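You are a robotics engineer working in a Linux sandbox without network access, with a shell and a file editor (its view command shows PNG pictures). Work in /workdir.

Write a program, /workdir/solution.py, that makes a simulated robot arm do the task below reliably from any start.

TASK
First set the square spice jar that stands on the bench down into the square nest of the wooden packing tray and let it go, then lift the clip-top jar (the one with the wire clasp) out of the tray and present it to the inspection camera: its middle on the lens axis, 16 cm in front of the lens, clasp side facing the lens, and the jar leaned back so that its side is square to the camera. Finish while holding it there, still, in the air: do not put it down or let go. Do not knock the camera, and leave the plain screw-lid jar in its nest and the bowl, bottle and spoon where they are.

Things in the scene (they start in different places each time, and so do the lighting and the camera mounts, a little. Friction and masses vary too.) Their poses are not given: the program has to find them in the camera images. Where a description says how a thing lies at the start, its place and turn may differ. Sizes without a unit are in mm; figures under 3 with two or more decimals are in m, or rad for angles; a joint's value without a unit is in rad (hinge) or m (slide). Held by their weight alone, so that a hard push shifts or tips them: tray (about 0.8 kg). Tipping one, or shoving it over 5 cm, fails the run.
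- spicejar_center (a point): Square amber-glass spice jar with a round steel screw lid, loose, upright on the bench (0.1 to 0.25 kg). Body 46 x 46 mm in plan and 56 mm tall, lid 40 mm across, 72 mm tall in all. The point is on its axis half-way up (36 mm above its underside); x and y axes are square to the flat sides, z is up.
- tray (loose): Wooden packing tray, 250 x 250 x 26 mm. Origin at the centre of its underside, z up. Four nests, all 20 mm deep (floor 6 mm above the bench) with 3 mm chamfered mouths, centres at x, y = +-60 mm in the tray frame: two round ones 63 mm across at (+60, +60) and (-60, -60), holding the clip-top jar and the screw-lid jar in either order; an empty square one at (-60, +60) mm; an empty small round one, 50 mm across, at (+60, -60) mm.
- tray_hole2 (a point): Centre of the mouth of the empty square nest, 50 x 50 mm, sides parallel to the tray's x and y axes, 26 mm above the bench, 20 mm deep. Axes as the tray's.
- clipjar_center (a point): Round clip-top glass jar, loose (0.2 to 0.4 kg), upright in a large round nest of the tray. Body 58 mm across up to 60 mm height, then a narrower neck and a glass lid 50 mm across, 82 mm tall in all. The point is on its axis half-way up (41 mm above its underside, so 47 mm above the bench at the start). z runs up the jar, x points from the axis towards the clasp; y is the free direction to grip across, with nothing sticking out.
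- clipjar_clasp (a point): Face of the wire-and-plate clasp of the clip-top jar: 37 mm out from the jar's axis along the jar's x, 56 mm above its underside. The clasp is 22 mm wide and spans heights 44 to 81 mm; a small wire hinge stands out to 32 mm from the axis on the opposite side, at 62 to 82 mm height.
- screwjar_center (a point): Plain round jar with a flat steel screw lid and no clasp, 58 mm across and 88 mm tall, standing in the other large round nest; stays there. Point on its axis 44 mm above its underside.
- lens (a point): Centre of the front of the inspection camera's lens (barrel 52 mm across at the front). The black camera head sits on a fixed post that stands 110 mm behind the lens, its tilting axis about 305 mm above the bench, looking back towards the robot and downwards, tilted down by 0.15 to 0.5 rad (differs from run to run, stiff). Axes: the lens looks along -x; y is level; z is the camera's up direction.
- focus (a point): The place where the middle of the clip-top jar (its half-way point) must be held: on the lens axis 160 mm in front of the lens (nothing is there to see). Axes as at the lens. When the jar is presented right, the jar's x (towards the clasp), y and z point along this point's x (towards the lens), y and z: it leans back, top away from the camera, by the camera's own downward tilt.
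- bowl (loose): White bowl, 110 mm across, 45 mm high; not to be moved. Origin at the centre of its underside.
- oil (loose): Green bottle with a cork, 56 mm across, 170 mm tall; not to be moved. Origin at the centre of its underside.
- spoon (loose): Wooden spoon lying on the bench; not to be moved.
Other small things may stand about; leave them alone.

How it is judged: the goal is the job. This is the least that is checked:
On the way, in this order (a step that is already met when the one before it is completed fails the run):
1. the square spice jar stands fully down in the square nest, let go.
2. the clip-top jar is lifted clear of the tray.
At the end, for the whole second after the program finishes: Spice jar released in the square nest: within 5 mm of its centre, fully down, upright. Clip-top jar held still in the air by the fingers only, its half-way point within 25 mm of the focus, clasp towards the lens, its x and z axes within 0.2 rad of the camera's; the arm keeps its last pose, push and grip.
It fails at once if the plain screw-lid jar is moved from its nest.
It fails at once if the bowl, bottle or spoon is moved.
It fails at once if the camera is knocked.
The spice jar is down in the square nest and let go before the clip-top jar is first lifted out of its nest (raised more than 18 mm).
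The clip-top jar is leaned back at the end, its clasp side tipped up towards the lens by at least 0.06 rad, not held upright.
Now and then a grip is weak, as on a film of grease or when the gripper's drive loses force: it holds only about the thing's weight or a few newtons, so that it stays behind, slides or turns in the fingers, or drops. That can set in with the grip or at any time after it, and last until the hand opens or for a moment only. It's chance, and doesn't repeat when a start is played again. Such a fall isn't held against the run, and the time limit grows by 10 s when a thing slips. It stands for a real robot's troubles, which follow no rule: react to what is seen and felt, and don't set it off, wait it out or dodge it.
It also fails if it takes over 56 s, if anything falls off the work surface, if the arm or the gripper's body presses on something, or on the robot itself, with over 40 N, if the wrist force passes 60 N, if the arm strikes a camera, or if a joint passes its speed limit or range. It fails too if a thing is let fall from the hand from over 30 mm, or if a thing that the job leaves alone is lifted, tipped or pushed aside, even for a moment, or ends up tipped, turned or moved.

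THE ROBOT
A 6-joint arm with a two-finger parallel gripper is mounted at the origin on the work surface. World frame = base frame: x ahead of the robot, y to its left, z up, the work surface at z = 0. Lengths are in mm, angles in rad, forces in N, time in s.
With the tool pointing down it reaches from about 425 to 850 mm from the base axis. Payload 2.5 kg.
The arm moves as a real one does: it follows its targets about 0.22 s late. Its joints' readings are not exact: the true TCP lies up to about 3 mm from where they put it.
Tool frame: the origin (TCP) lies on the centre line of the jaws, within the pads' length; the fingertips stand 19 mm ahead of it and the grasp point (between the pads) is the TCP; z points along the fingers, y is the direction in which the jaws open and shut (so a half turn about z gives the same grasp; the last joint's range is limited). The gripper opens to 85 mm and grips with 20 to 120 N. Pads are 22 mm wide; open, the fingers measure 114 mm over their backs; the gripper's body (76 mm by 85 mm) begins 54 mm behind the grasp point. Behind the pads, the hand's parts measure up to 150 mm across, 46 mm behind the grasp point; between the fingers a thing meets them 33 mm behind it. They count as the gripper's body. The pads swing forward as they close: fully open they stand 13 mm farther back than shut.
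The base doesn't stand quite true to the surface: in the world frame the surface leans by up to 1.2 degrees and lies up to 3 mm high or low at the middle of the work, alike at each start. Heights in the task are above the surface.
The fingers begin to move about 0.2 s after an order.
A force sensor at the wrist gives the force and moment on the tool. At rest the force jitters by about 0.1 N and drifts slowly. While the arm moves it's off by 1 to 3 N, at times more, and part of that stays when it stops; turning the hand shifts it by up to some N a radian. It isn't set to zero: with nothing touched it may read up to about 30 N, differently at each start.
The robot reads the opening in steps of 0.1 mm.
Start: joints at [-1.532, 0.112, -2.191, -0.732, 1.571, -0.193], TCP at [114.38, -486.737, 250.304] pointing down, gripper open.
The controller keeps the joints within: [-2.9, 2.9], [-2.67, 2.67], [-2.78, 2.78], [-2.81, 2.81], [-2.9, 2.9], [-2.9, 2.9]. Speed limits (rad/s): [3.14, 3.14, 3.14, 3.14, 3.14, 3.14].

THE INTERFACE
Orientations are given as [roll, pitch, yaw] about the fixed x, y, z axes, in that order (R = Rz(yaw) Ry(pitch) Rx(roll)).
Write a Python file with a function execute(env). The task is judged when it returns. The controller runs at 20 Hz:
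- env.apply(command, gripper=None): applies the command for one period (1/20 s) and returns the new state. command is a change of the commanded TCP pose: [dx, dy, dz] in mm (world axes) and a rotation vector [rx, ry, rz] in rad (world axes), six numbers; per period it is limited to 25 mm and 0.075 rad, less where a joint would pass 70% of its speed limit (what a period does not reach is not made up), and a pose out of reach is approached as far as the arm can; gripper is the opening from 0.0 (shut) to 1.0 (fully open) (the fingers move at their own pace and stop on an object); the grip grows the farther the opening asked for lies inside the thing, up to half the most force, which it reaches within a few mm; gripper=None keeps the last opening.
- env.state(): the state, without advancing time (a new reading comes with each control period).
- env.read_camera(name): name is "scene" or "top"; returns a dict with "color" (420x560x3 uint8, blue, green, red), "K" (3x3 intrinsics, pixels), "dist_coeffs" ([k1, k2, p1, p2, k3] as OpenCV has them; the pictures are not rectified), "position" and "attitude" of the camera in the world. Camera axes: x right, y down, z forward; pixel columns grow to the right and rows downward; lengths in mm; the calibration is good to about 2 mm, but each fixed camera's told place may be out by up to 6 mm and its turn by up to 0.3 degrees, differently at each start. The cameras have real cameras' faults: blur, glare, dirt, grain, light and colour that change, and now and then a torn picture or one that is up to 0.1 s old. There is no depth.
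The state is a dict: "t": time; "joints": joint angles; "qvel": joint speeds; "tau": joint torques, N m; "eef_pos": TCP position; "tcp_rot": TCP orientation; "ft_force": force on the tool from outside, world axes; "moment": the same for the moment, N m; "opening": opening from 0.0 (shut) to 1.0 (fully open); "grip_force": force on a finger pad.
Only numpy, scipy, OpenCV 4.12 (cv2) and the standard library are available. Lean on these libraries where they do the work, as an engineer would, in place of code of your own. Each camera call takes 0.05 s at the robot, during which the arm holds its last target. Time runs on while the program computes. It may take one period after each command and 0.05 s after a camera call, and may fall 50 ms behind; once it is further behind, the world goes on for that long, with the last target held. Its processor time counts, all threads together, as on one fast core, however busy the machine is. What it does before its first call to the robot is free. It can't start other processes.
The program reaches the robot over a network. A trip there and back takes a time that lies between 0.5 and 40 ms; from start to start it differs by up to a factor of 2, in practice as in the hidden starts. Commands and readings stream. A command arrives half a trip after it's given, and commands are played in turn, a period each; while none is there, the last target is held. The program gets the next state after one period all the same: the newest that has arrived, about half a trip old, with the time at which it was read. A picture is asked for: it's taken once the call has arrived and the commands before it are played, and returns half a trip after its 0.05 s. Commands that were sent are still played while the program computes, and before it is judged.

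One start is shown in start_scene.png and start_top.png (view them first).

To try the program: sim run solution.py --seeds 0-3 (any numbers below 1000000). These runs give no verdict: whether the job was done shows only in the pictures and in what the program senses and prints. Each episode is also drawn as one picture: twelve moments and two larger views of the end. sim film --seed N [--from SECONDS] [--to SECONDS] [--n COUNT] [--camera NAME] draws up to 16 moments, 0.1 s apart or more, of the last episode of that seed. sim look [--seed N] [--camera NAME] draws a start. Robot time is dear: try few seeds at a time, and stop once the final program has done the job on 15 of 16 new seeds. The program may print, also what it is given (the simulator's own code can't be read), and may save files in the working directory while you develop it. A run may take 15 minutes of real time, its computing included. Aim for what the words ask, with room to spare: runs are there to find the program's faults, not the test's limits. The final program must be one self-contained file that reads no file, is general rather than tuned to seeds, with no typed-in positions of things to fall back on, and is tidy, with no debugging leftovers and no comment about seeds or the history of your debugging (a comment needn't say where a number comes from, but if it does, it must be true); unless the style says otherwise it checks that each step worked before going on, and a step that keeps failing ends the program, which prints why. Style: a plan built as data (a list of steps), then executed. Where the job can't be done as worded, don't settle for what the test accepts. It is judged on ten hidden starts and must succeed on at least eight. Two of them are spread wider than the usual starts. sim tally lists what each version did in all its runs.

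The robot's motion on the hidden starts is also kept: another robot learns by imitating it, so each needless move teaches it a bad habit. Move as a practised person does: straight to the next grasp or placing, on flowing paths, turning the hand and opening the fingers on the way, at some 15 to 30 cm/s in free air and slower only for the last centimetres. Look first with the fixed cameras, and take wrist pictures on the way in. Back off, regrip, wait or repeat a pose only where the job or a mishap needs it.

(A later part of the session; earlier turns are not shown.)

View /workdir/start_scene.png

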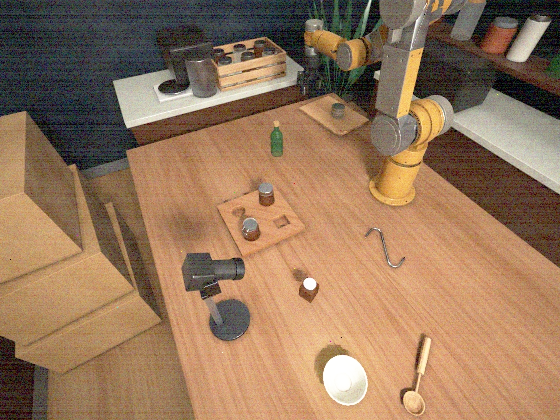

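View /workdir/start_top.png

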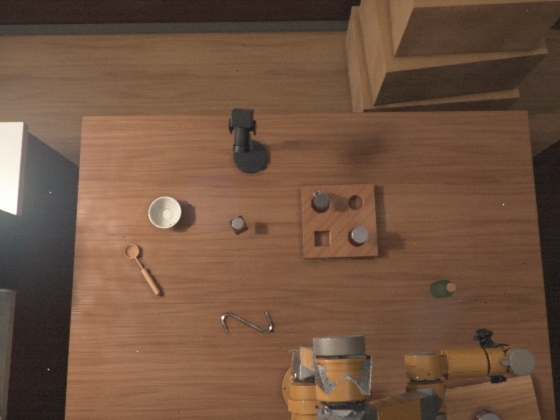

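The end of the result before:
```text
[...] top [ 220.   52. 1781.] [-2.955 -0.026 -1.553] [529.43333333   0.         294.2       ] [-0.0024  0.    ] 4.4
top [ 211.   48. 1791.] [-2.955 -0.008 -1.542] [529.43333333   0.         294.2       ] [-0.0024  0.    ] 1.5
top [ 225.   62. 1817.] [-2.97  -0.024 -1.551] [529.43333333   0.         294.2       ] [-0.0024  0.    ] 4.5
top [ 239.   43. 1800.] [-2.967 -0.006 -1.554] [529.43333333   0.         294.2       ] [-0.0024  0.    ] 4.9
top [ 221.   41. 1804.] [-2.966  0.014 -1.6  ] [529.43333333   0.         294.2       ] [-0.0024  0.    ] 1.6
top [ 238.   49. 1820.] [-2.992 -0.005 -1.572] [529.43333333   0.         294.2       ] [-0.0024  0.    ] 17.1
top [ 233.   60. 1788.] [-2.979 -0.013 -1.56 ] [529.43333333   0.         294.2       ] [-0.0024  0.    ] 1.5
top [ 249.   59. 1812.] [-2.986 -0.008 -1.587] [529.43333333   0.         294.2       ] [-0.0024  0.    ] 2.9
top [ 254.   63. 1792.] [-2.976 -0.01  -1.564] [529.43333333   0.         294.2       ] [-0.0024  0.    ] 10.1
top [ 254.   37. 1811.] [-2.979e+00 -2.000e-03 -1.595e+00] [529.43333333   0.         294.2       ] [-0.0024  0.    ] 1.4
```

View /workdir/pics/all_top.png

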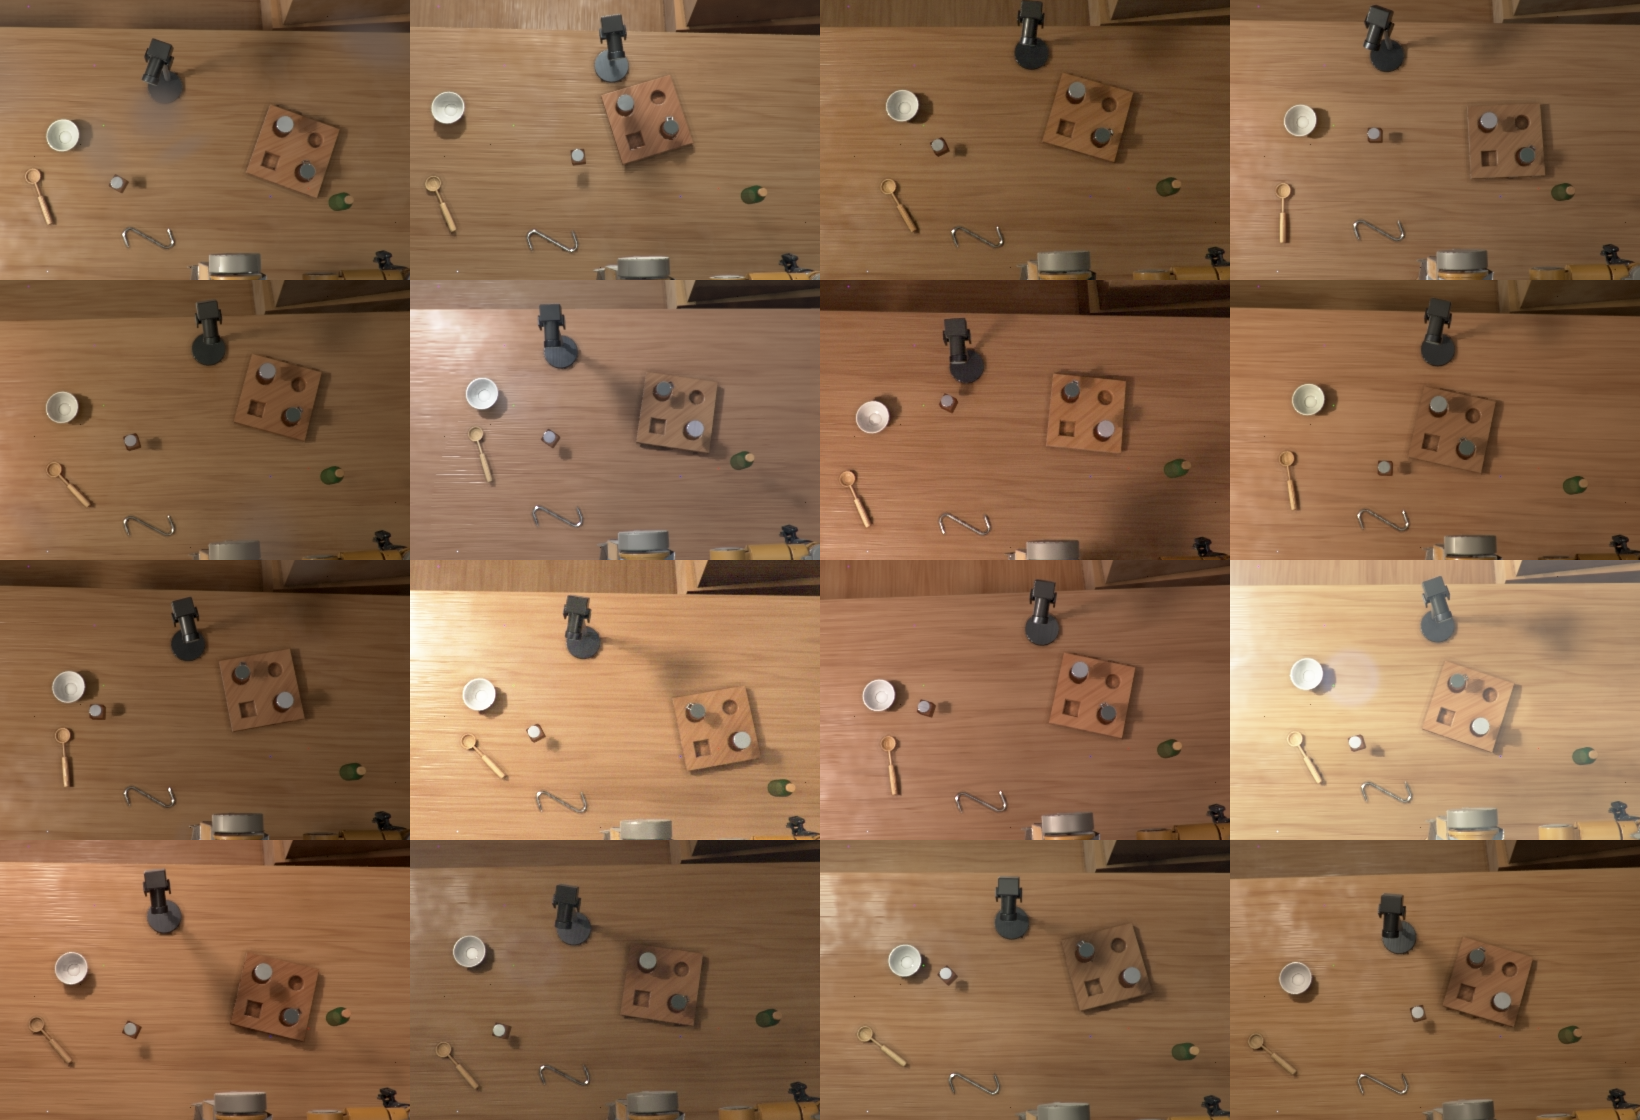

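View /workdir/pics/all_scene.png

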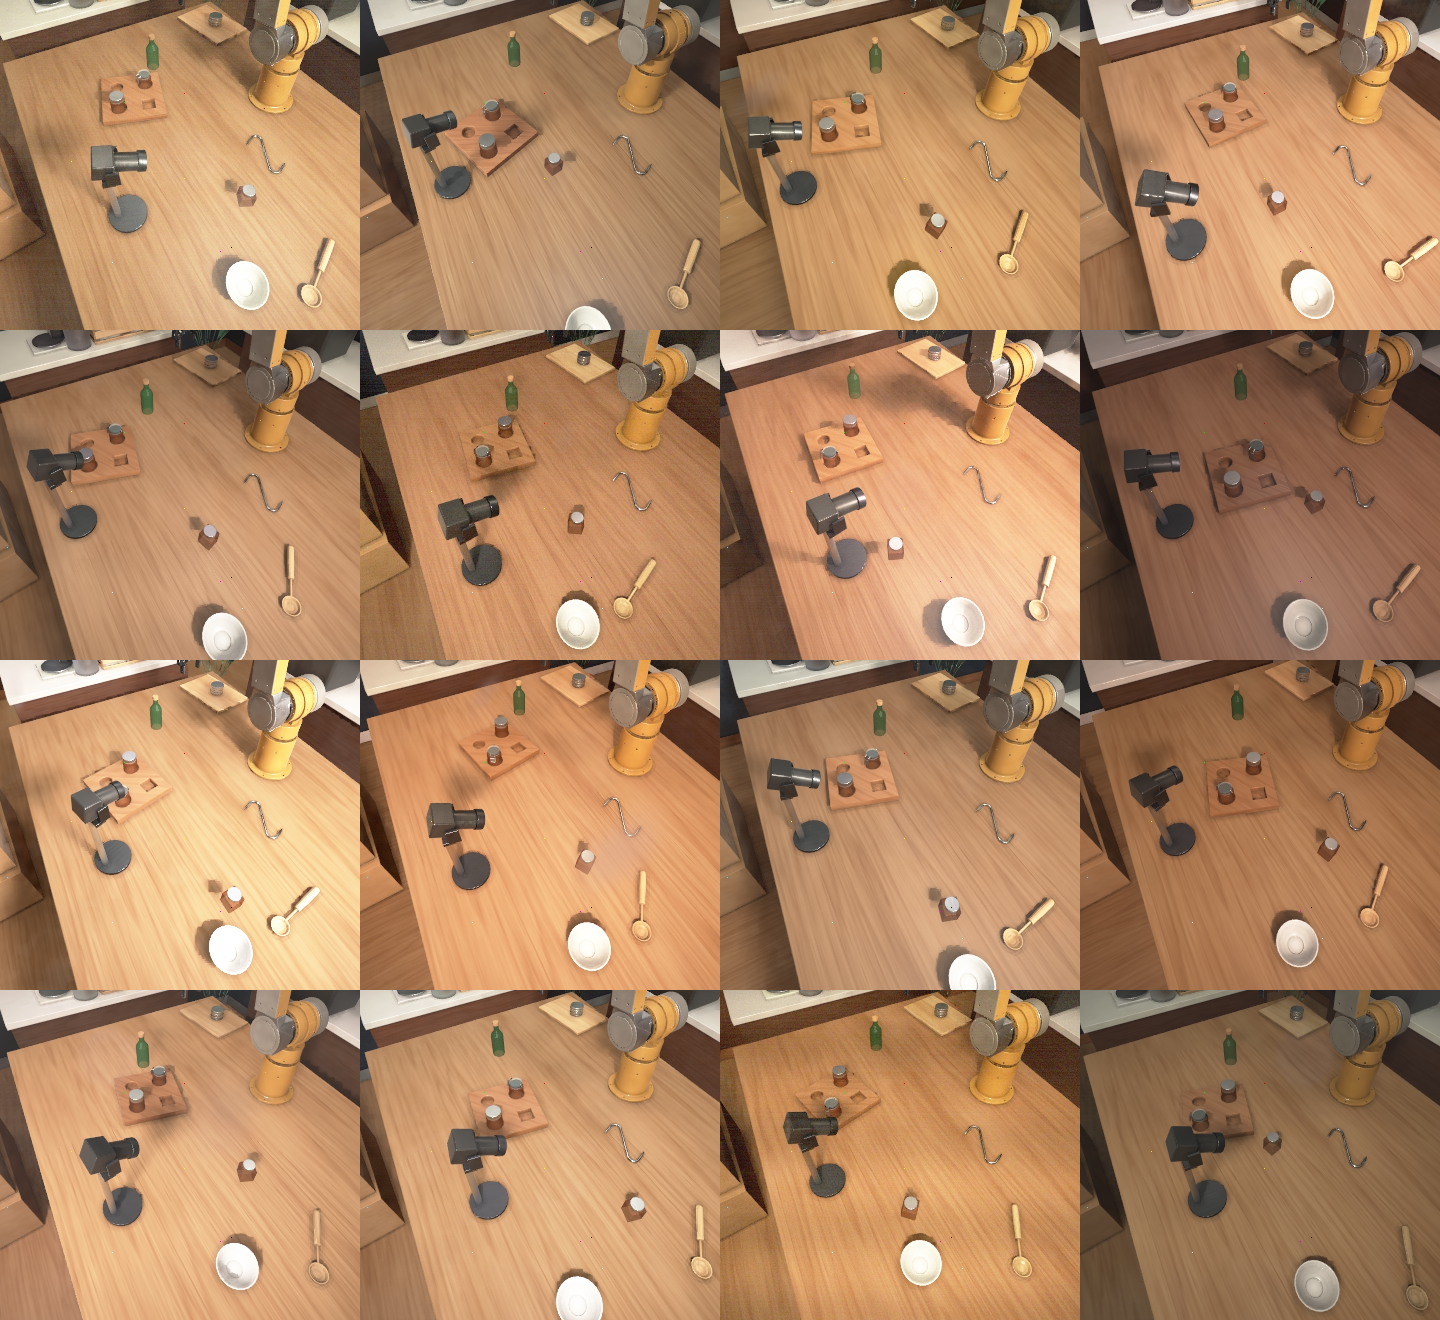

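```bash
cd /workdir; cat > util.py <<'E'
import pickle,cv2,numpy as np,glob
from scipy.spatial.transform import Rotation as Rot
class V:
    def __init__(s,fr):
        f=fr[0]; s.K=f['K']; s.D=f['dist_coeffs']; s.p=f['position']; s.R=Rot.from_euler('xyz',f['attitude']).as_matrix()
        s.img=np.array([f['color'] for f in fr]).astype(np.float32).mean(0)
    def proj(s,P):
        q=(np.asarray(P,float)-s.p)@s.R; xy=q[...,:2]/q[...,2:]; r=(xy**2).sum(-1,keepdims=True)
        xy=xy*(1+s.D[0]*r+s.D[1]*r*r)
        return xy*[s.K[0,0],s.K[1,1]]+s.K[:2,2]
    def back(s,uv,z):
        xy=cv2.undistortPoints(np.array([[uv]],float),s.K,s.D)[0,0]; d=s.R@[*xy,1]
        return s.p+d*(z-s.p[2])/d[2]
def load(i):
    d=pickle.load(open('data/c%03d.pkl'%i,'rb')); return V(d['top']),V(d['scene'])
def crop(v,P,h,k):
    c=v.proj(P); M=np.array([[1/k,0,c[0]-h],[0,1/k,c[1]-h]])
    o=cv2.warpAffine(v.img,M,(int(2*h*k),)*2,flags=cv2.INTER_CUBIC|cv2.WARP_INVERSE_MAP)
    return np.clip(o*230/np.percentile(o,99),0,255).astype(np.uint8)
def grid(o,n):
    o=o+[o[0]*0]*(-len(o)%n)
    return np.vstack([np.hstack(o[i:i+n]) for i in range(0,len(o),n)])
E
cat > t1.py <<'E'
from util import *
tr=[(293,151),(647,121),(1090,118),(1506,140),(279,397),(678,412),(1087,412),(1455,428),(262,690),(717,728),(1093,696),(1468,707),(277,997),(663,986),(1106,968),(1487,982)]
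ca=[(160,65),(612,40),(1031,20),(1378,28),(208,322),(551,325),(957,340),(1437,320),(184,620),(577,618),(1042,600),(1437,598),(157,890),(567,905),(1008,897),(1393,915)]
sp=[(118,183),(577,156),(938,146),(1374,134),(131,441),(549,437),(947,402),(1384,467),(96,711),(534,732),(925,707),(1356,742),(131,1029),(499,1030),(946,973),(1418,1013)]
A=[];B=[];C=[]
for i in range(16):
    t,s=load(i); f=lambda p:(p[0]%410+90,p[1]%280+80)
    T=t.back(f(tr[i]),26);Cc=t.back(f(ca[i]),310);S=t.back(f(sp[i]),72)
    print(i,T.round(),Cc.round(),S.round())
    A+=[crop(t,T,50,5),crop(s,T,50,5)];B+=[crop(t,Cc-[0,0,100],50,5),crop(s,Cc-[0,0,130],62.5,4)];C+=[crop(t,S-[0,0,30],16,7),crop(s,S-[0,0,30],16,7)]
cv2.imwrite('pics/a0.png',grid(A[:12],4));cv2.imwrite('pics/a1.png',grid(A[16:28],4));cv2.imwrite('pics/b.png',grid(B[:12],4));cv2.imwrite('pics/c.png',grid(C,8))
E
python3 t1.py
```

View /workdir/pics/a0.png

View /workdir/pics/a1.png

View /workdir/pics/b.png

View /workdir/pics/c.png

```text
0 [ 507. -279.   26.] [712. 159. 310.] [386. 304.  72.]
1 [613. -95.  26.] [791.  35. 310.] [481. 138.  72.]
2 [ 612. -170.   26.] [844.  32. 310.] [507. 336.  72.]
3 [ 520. -227.   26.] [808. 193. 310.] [527. 220.  72.]
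4 [ 629. -247.   26.] [800.  -2. 310.] [483. 258.  72.]
5 [ 562. -206.   26.] [773. 205. 310.] [471. 231.  72.]
6 [ 592. -200.   26.] [737. 218. 310.] [605. 269.  72.]
7 [527. -27.  26.] [798.  45. 310.] [383. 203.  72.]
8 [ 582. -173.   26.] [732.  97. 310.] [489. 386.  72.]
9 [ 470. -310.   26.] [751. 153. 310.] [440. 300.  72.]
10 [ 550. -179.   26.] [791.  -8. 310.] [521. 386.  72.]
11 [490. -76.  26.] [777.  32. 310.] [367. 298.  72.]
12 [ 474. -205.   26.] [745. 183. 310.] [358. 276.  72.]
13 [ 513. -127.   26.] [716. 177. 310.] [369. 420.  72.]
14 [ 600. -231.   26.] [753.  99. 310.] [570. 306.  72.]
15 [ 543. -155.   26.] [702. 144. 310.] [437.  82.  72.]
```

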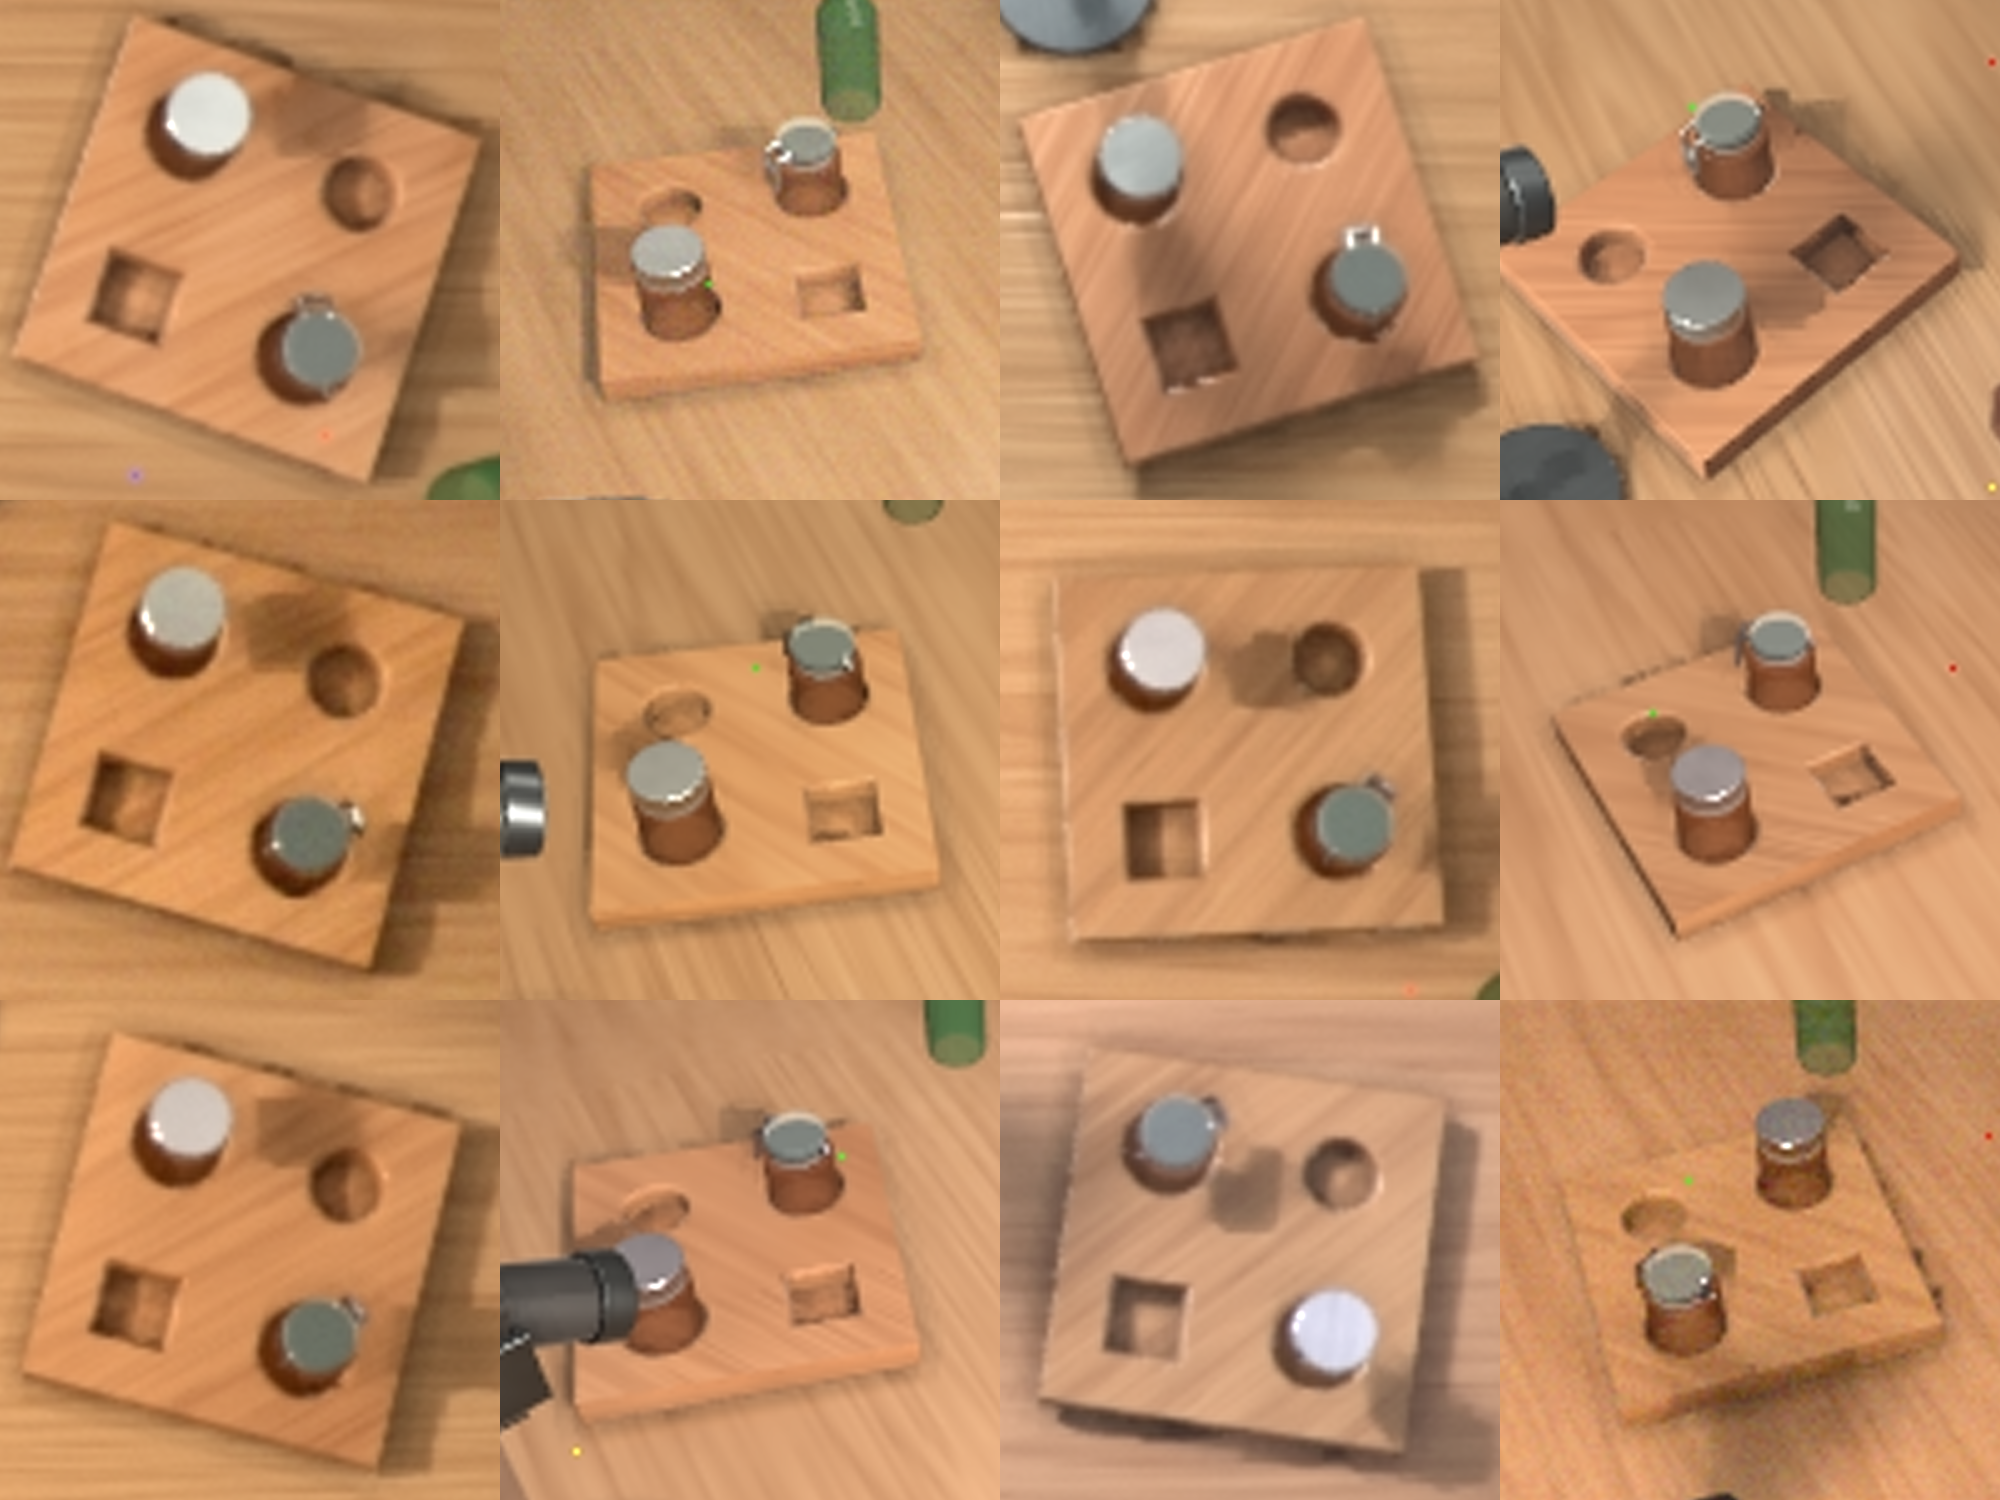

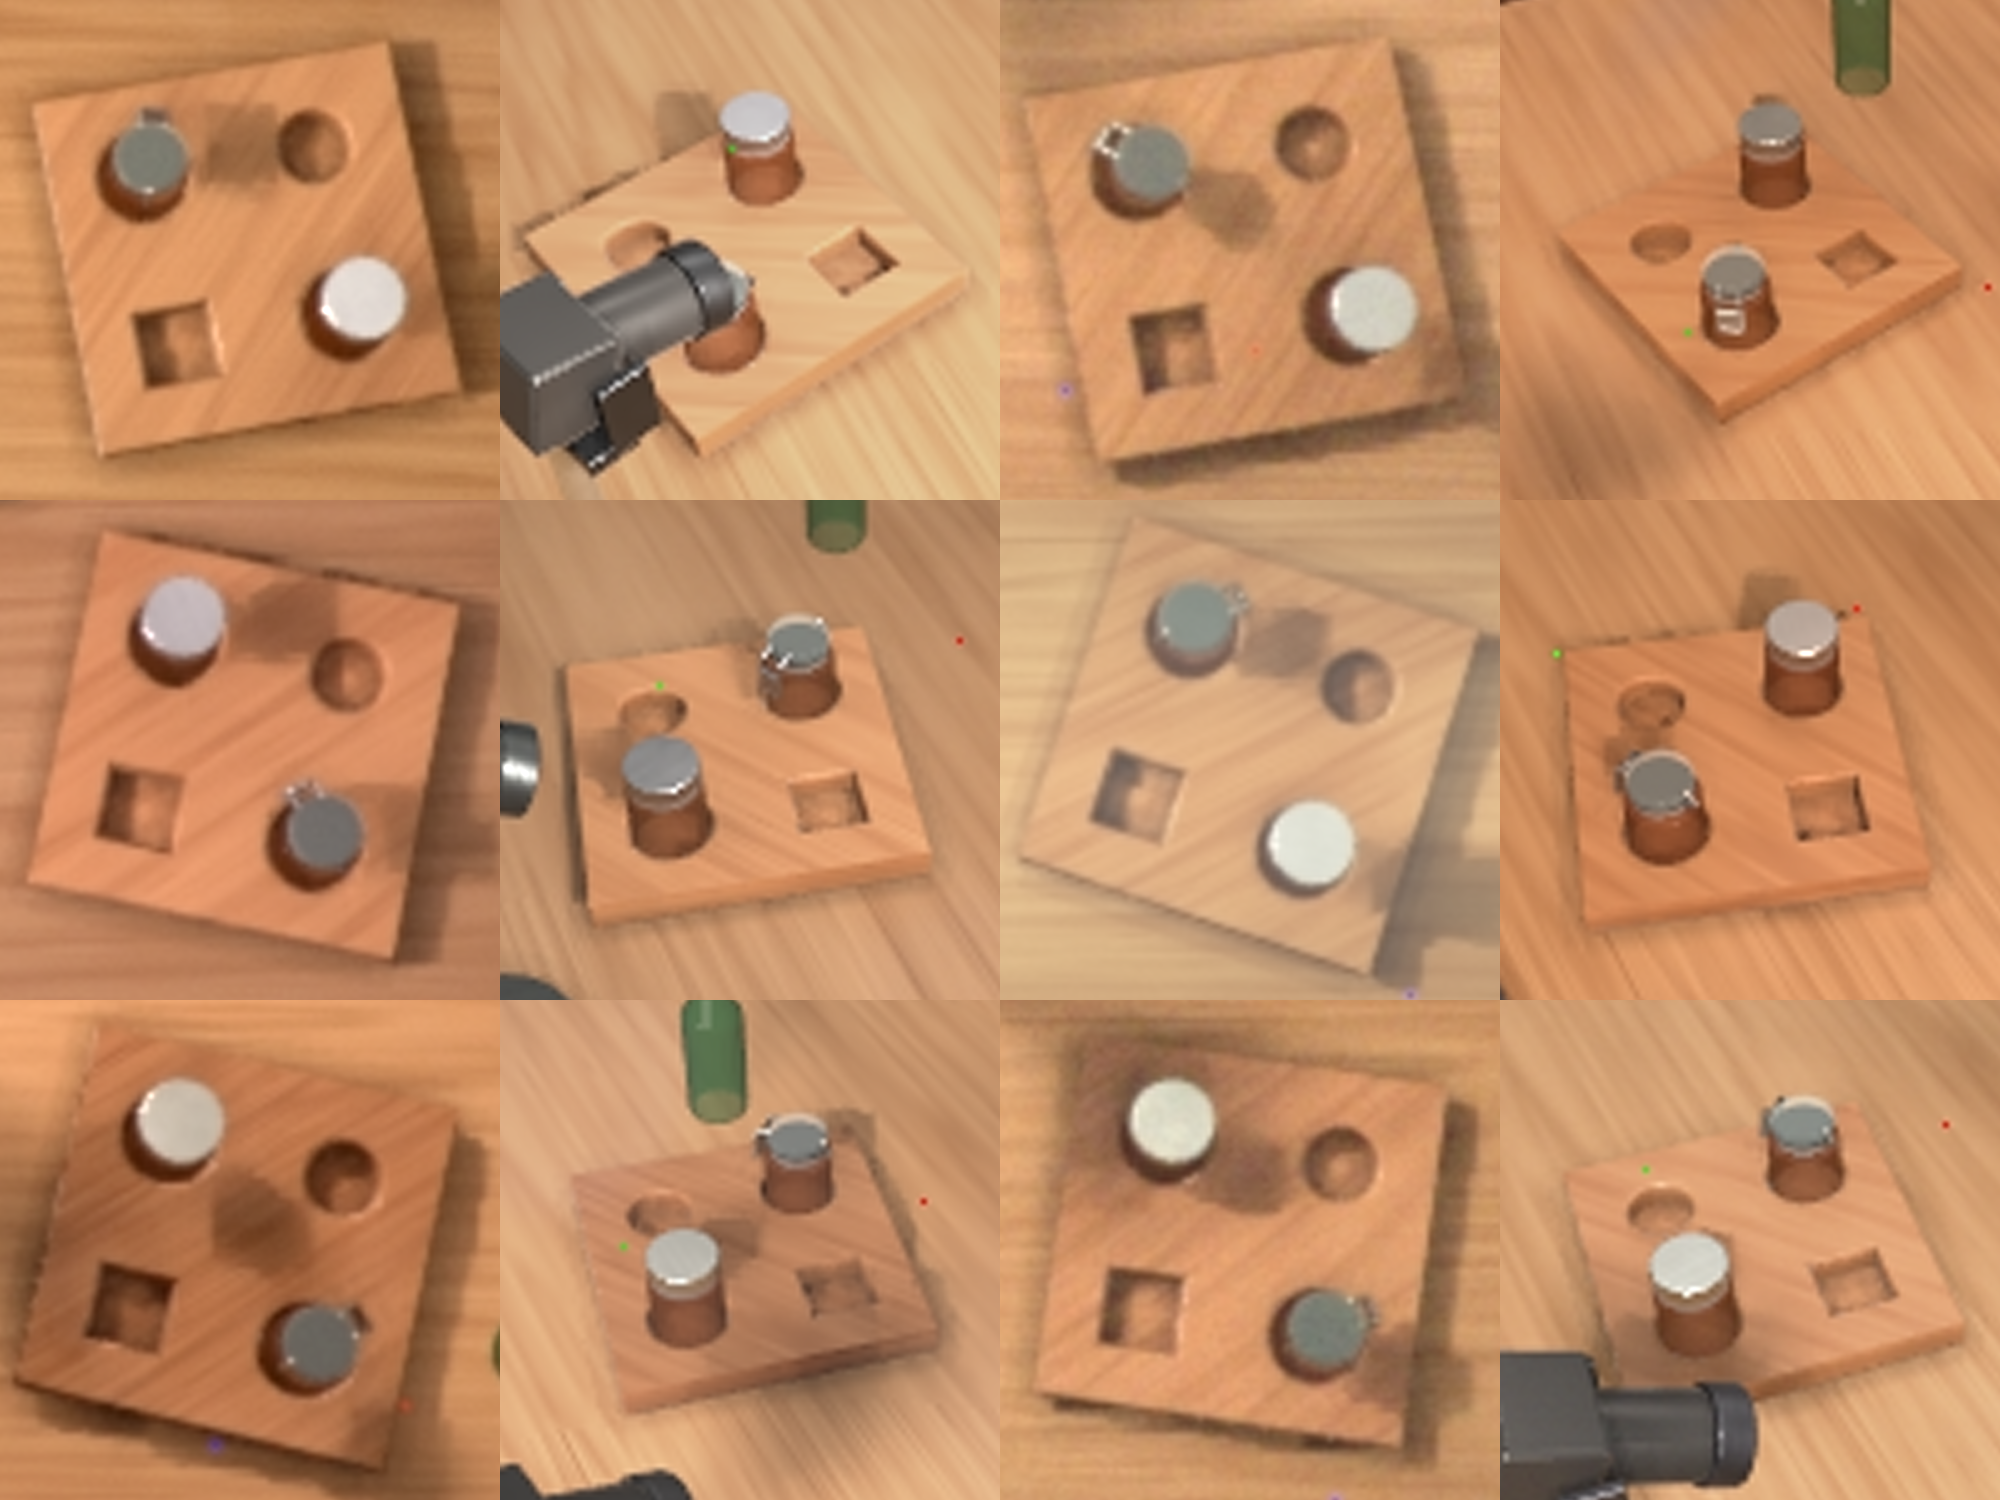

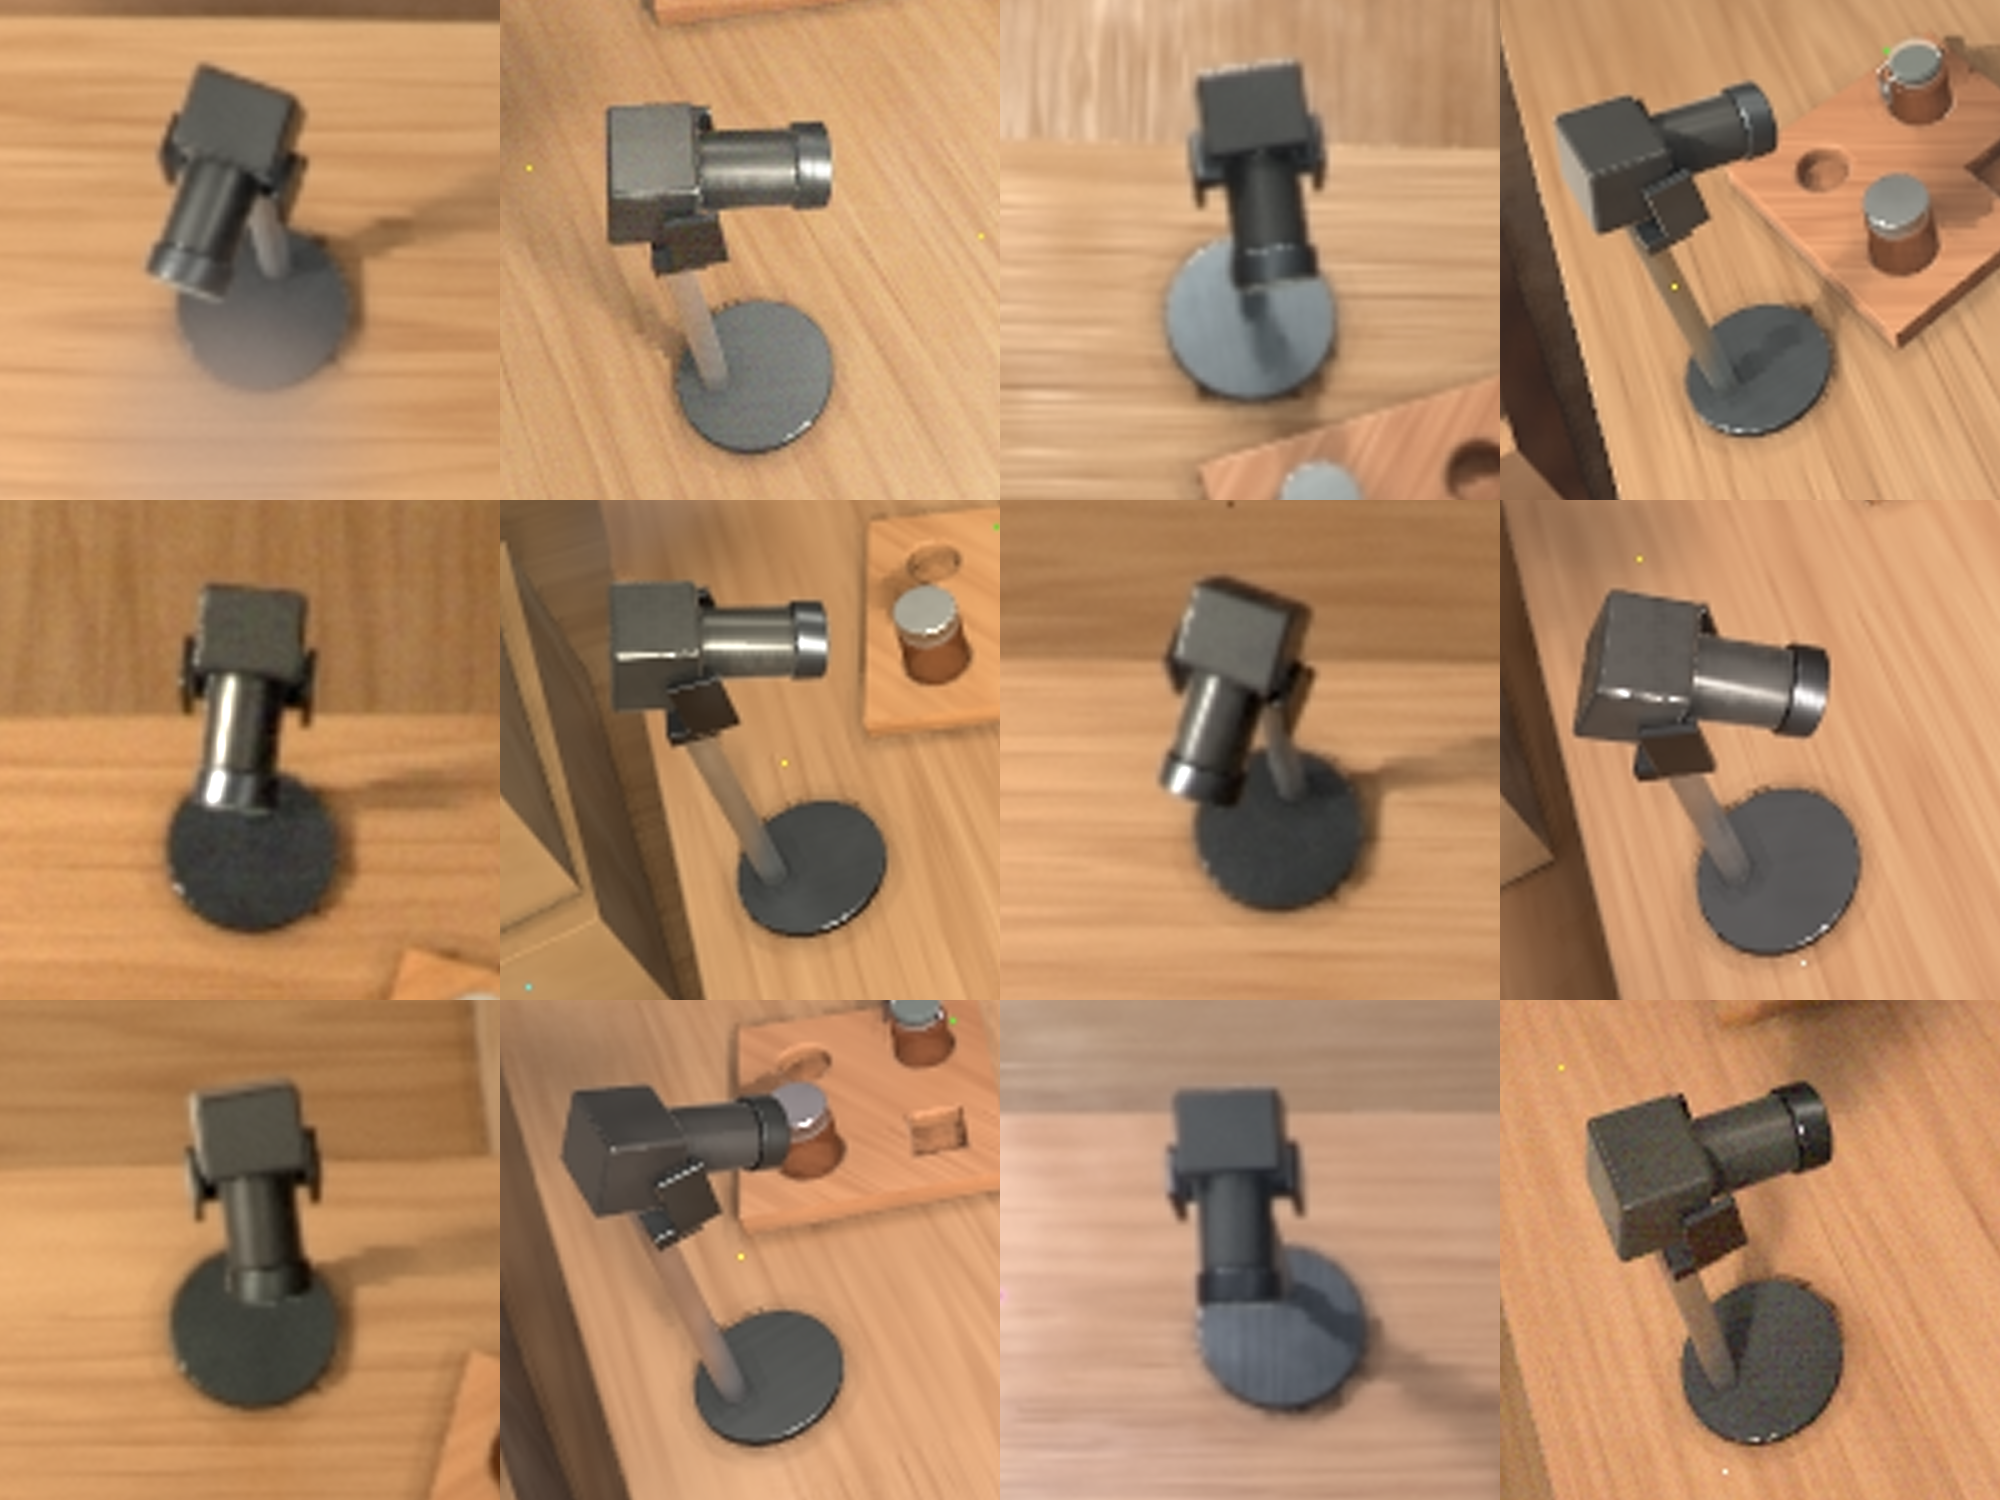

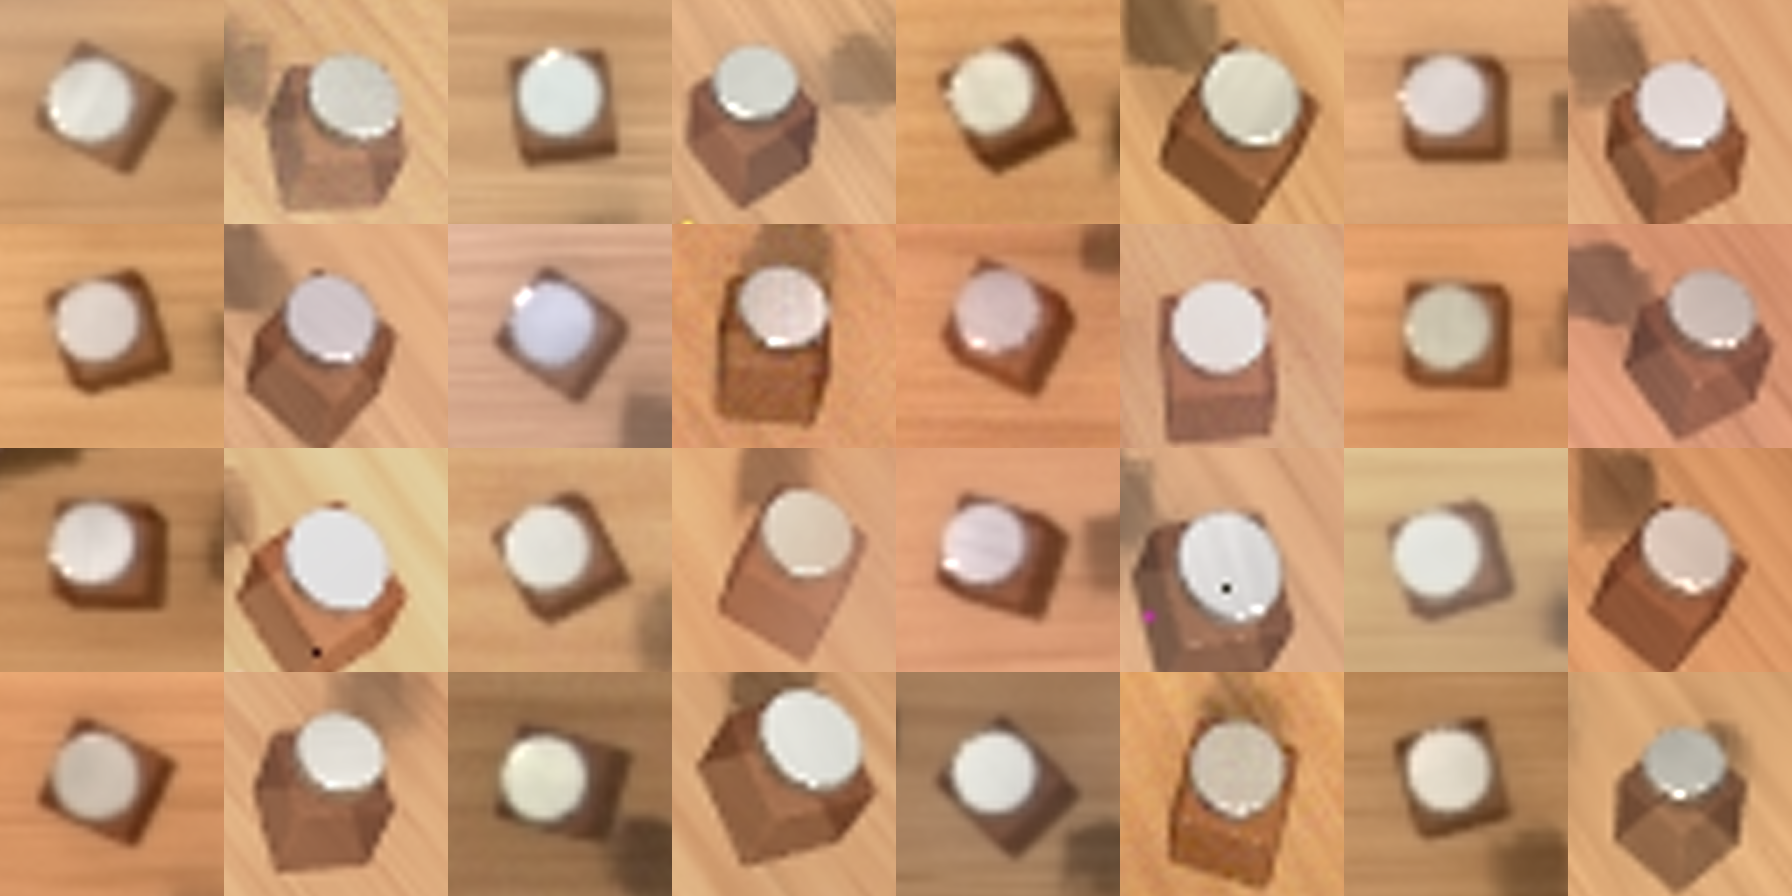

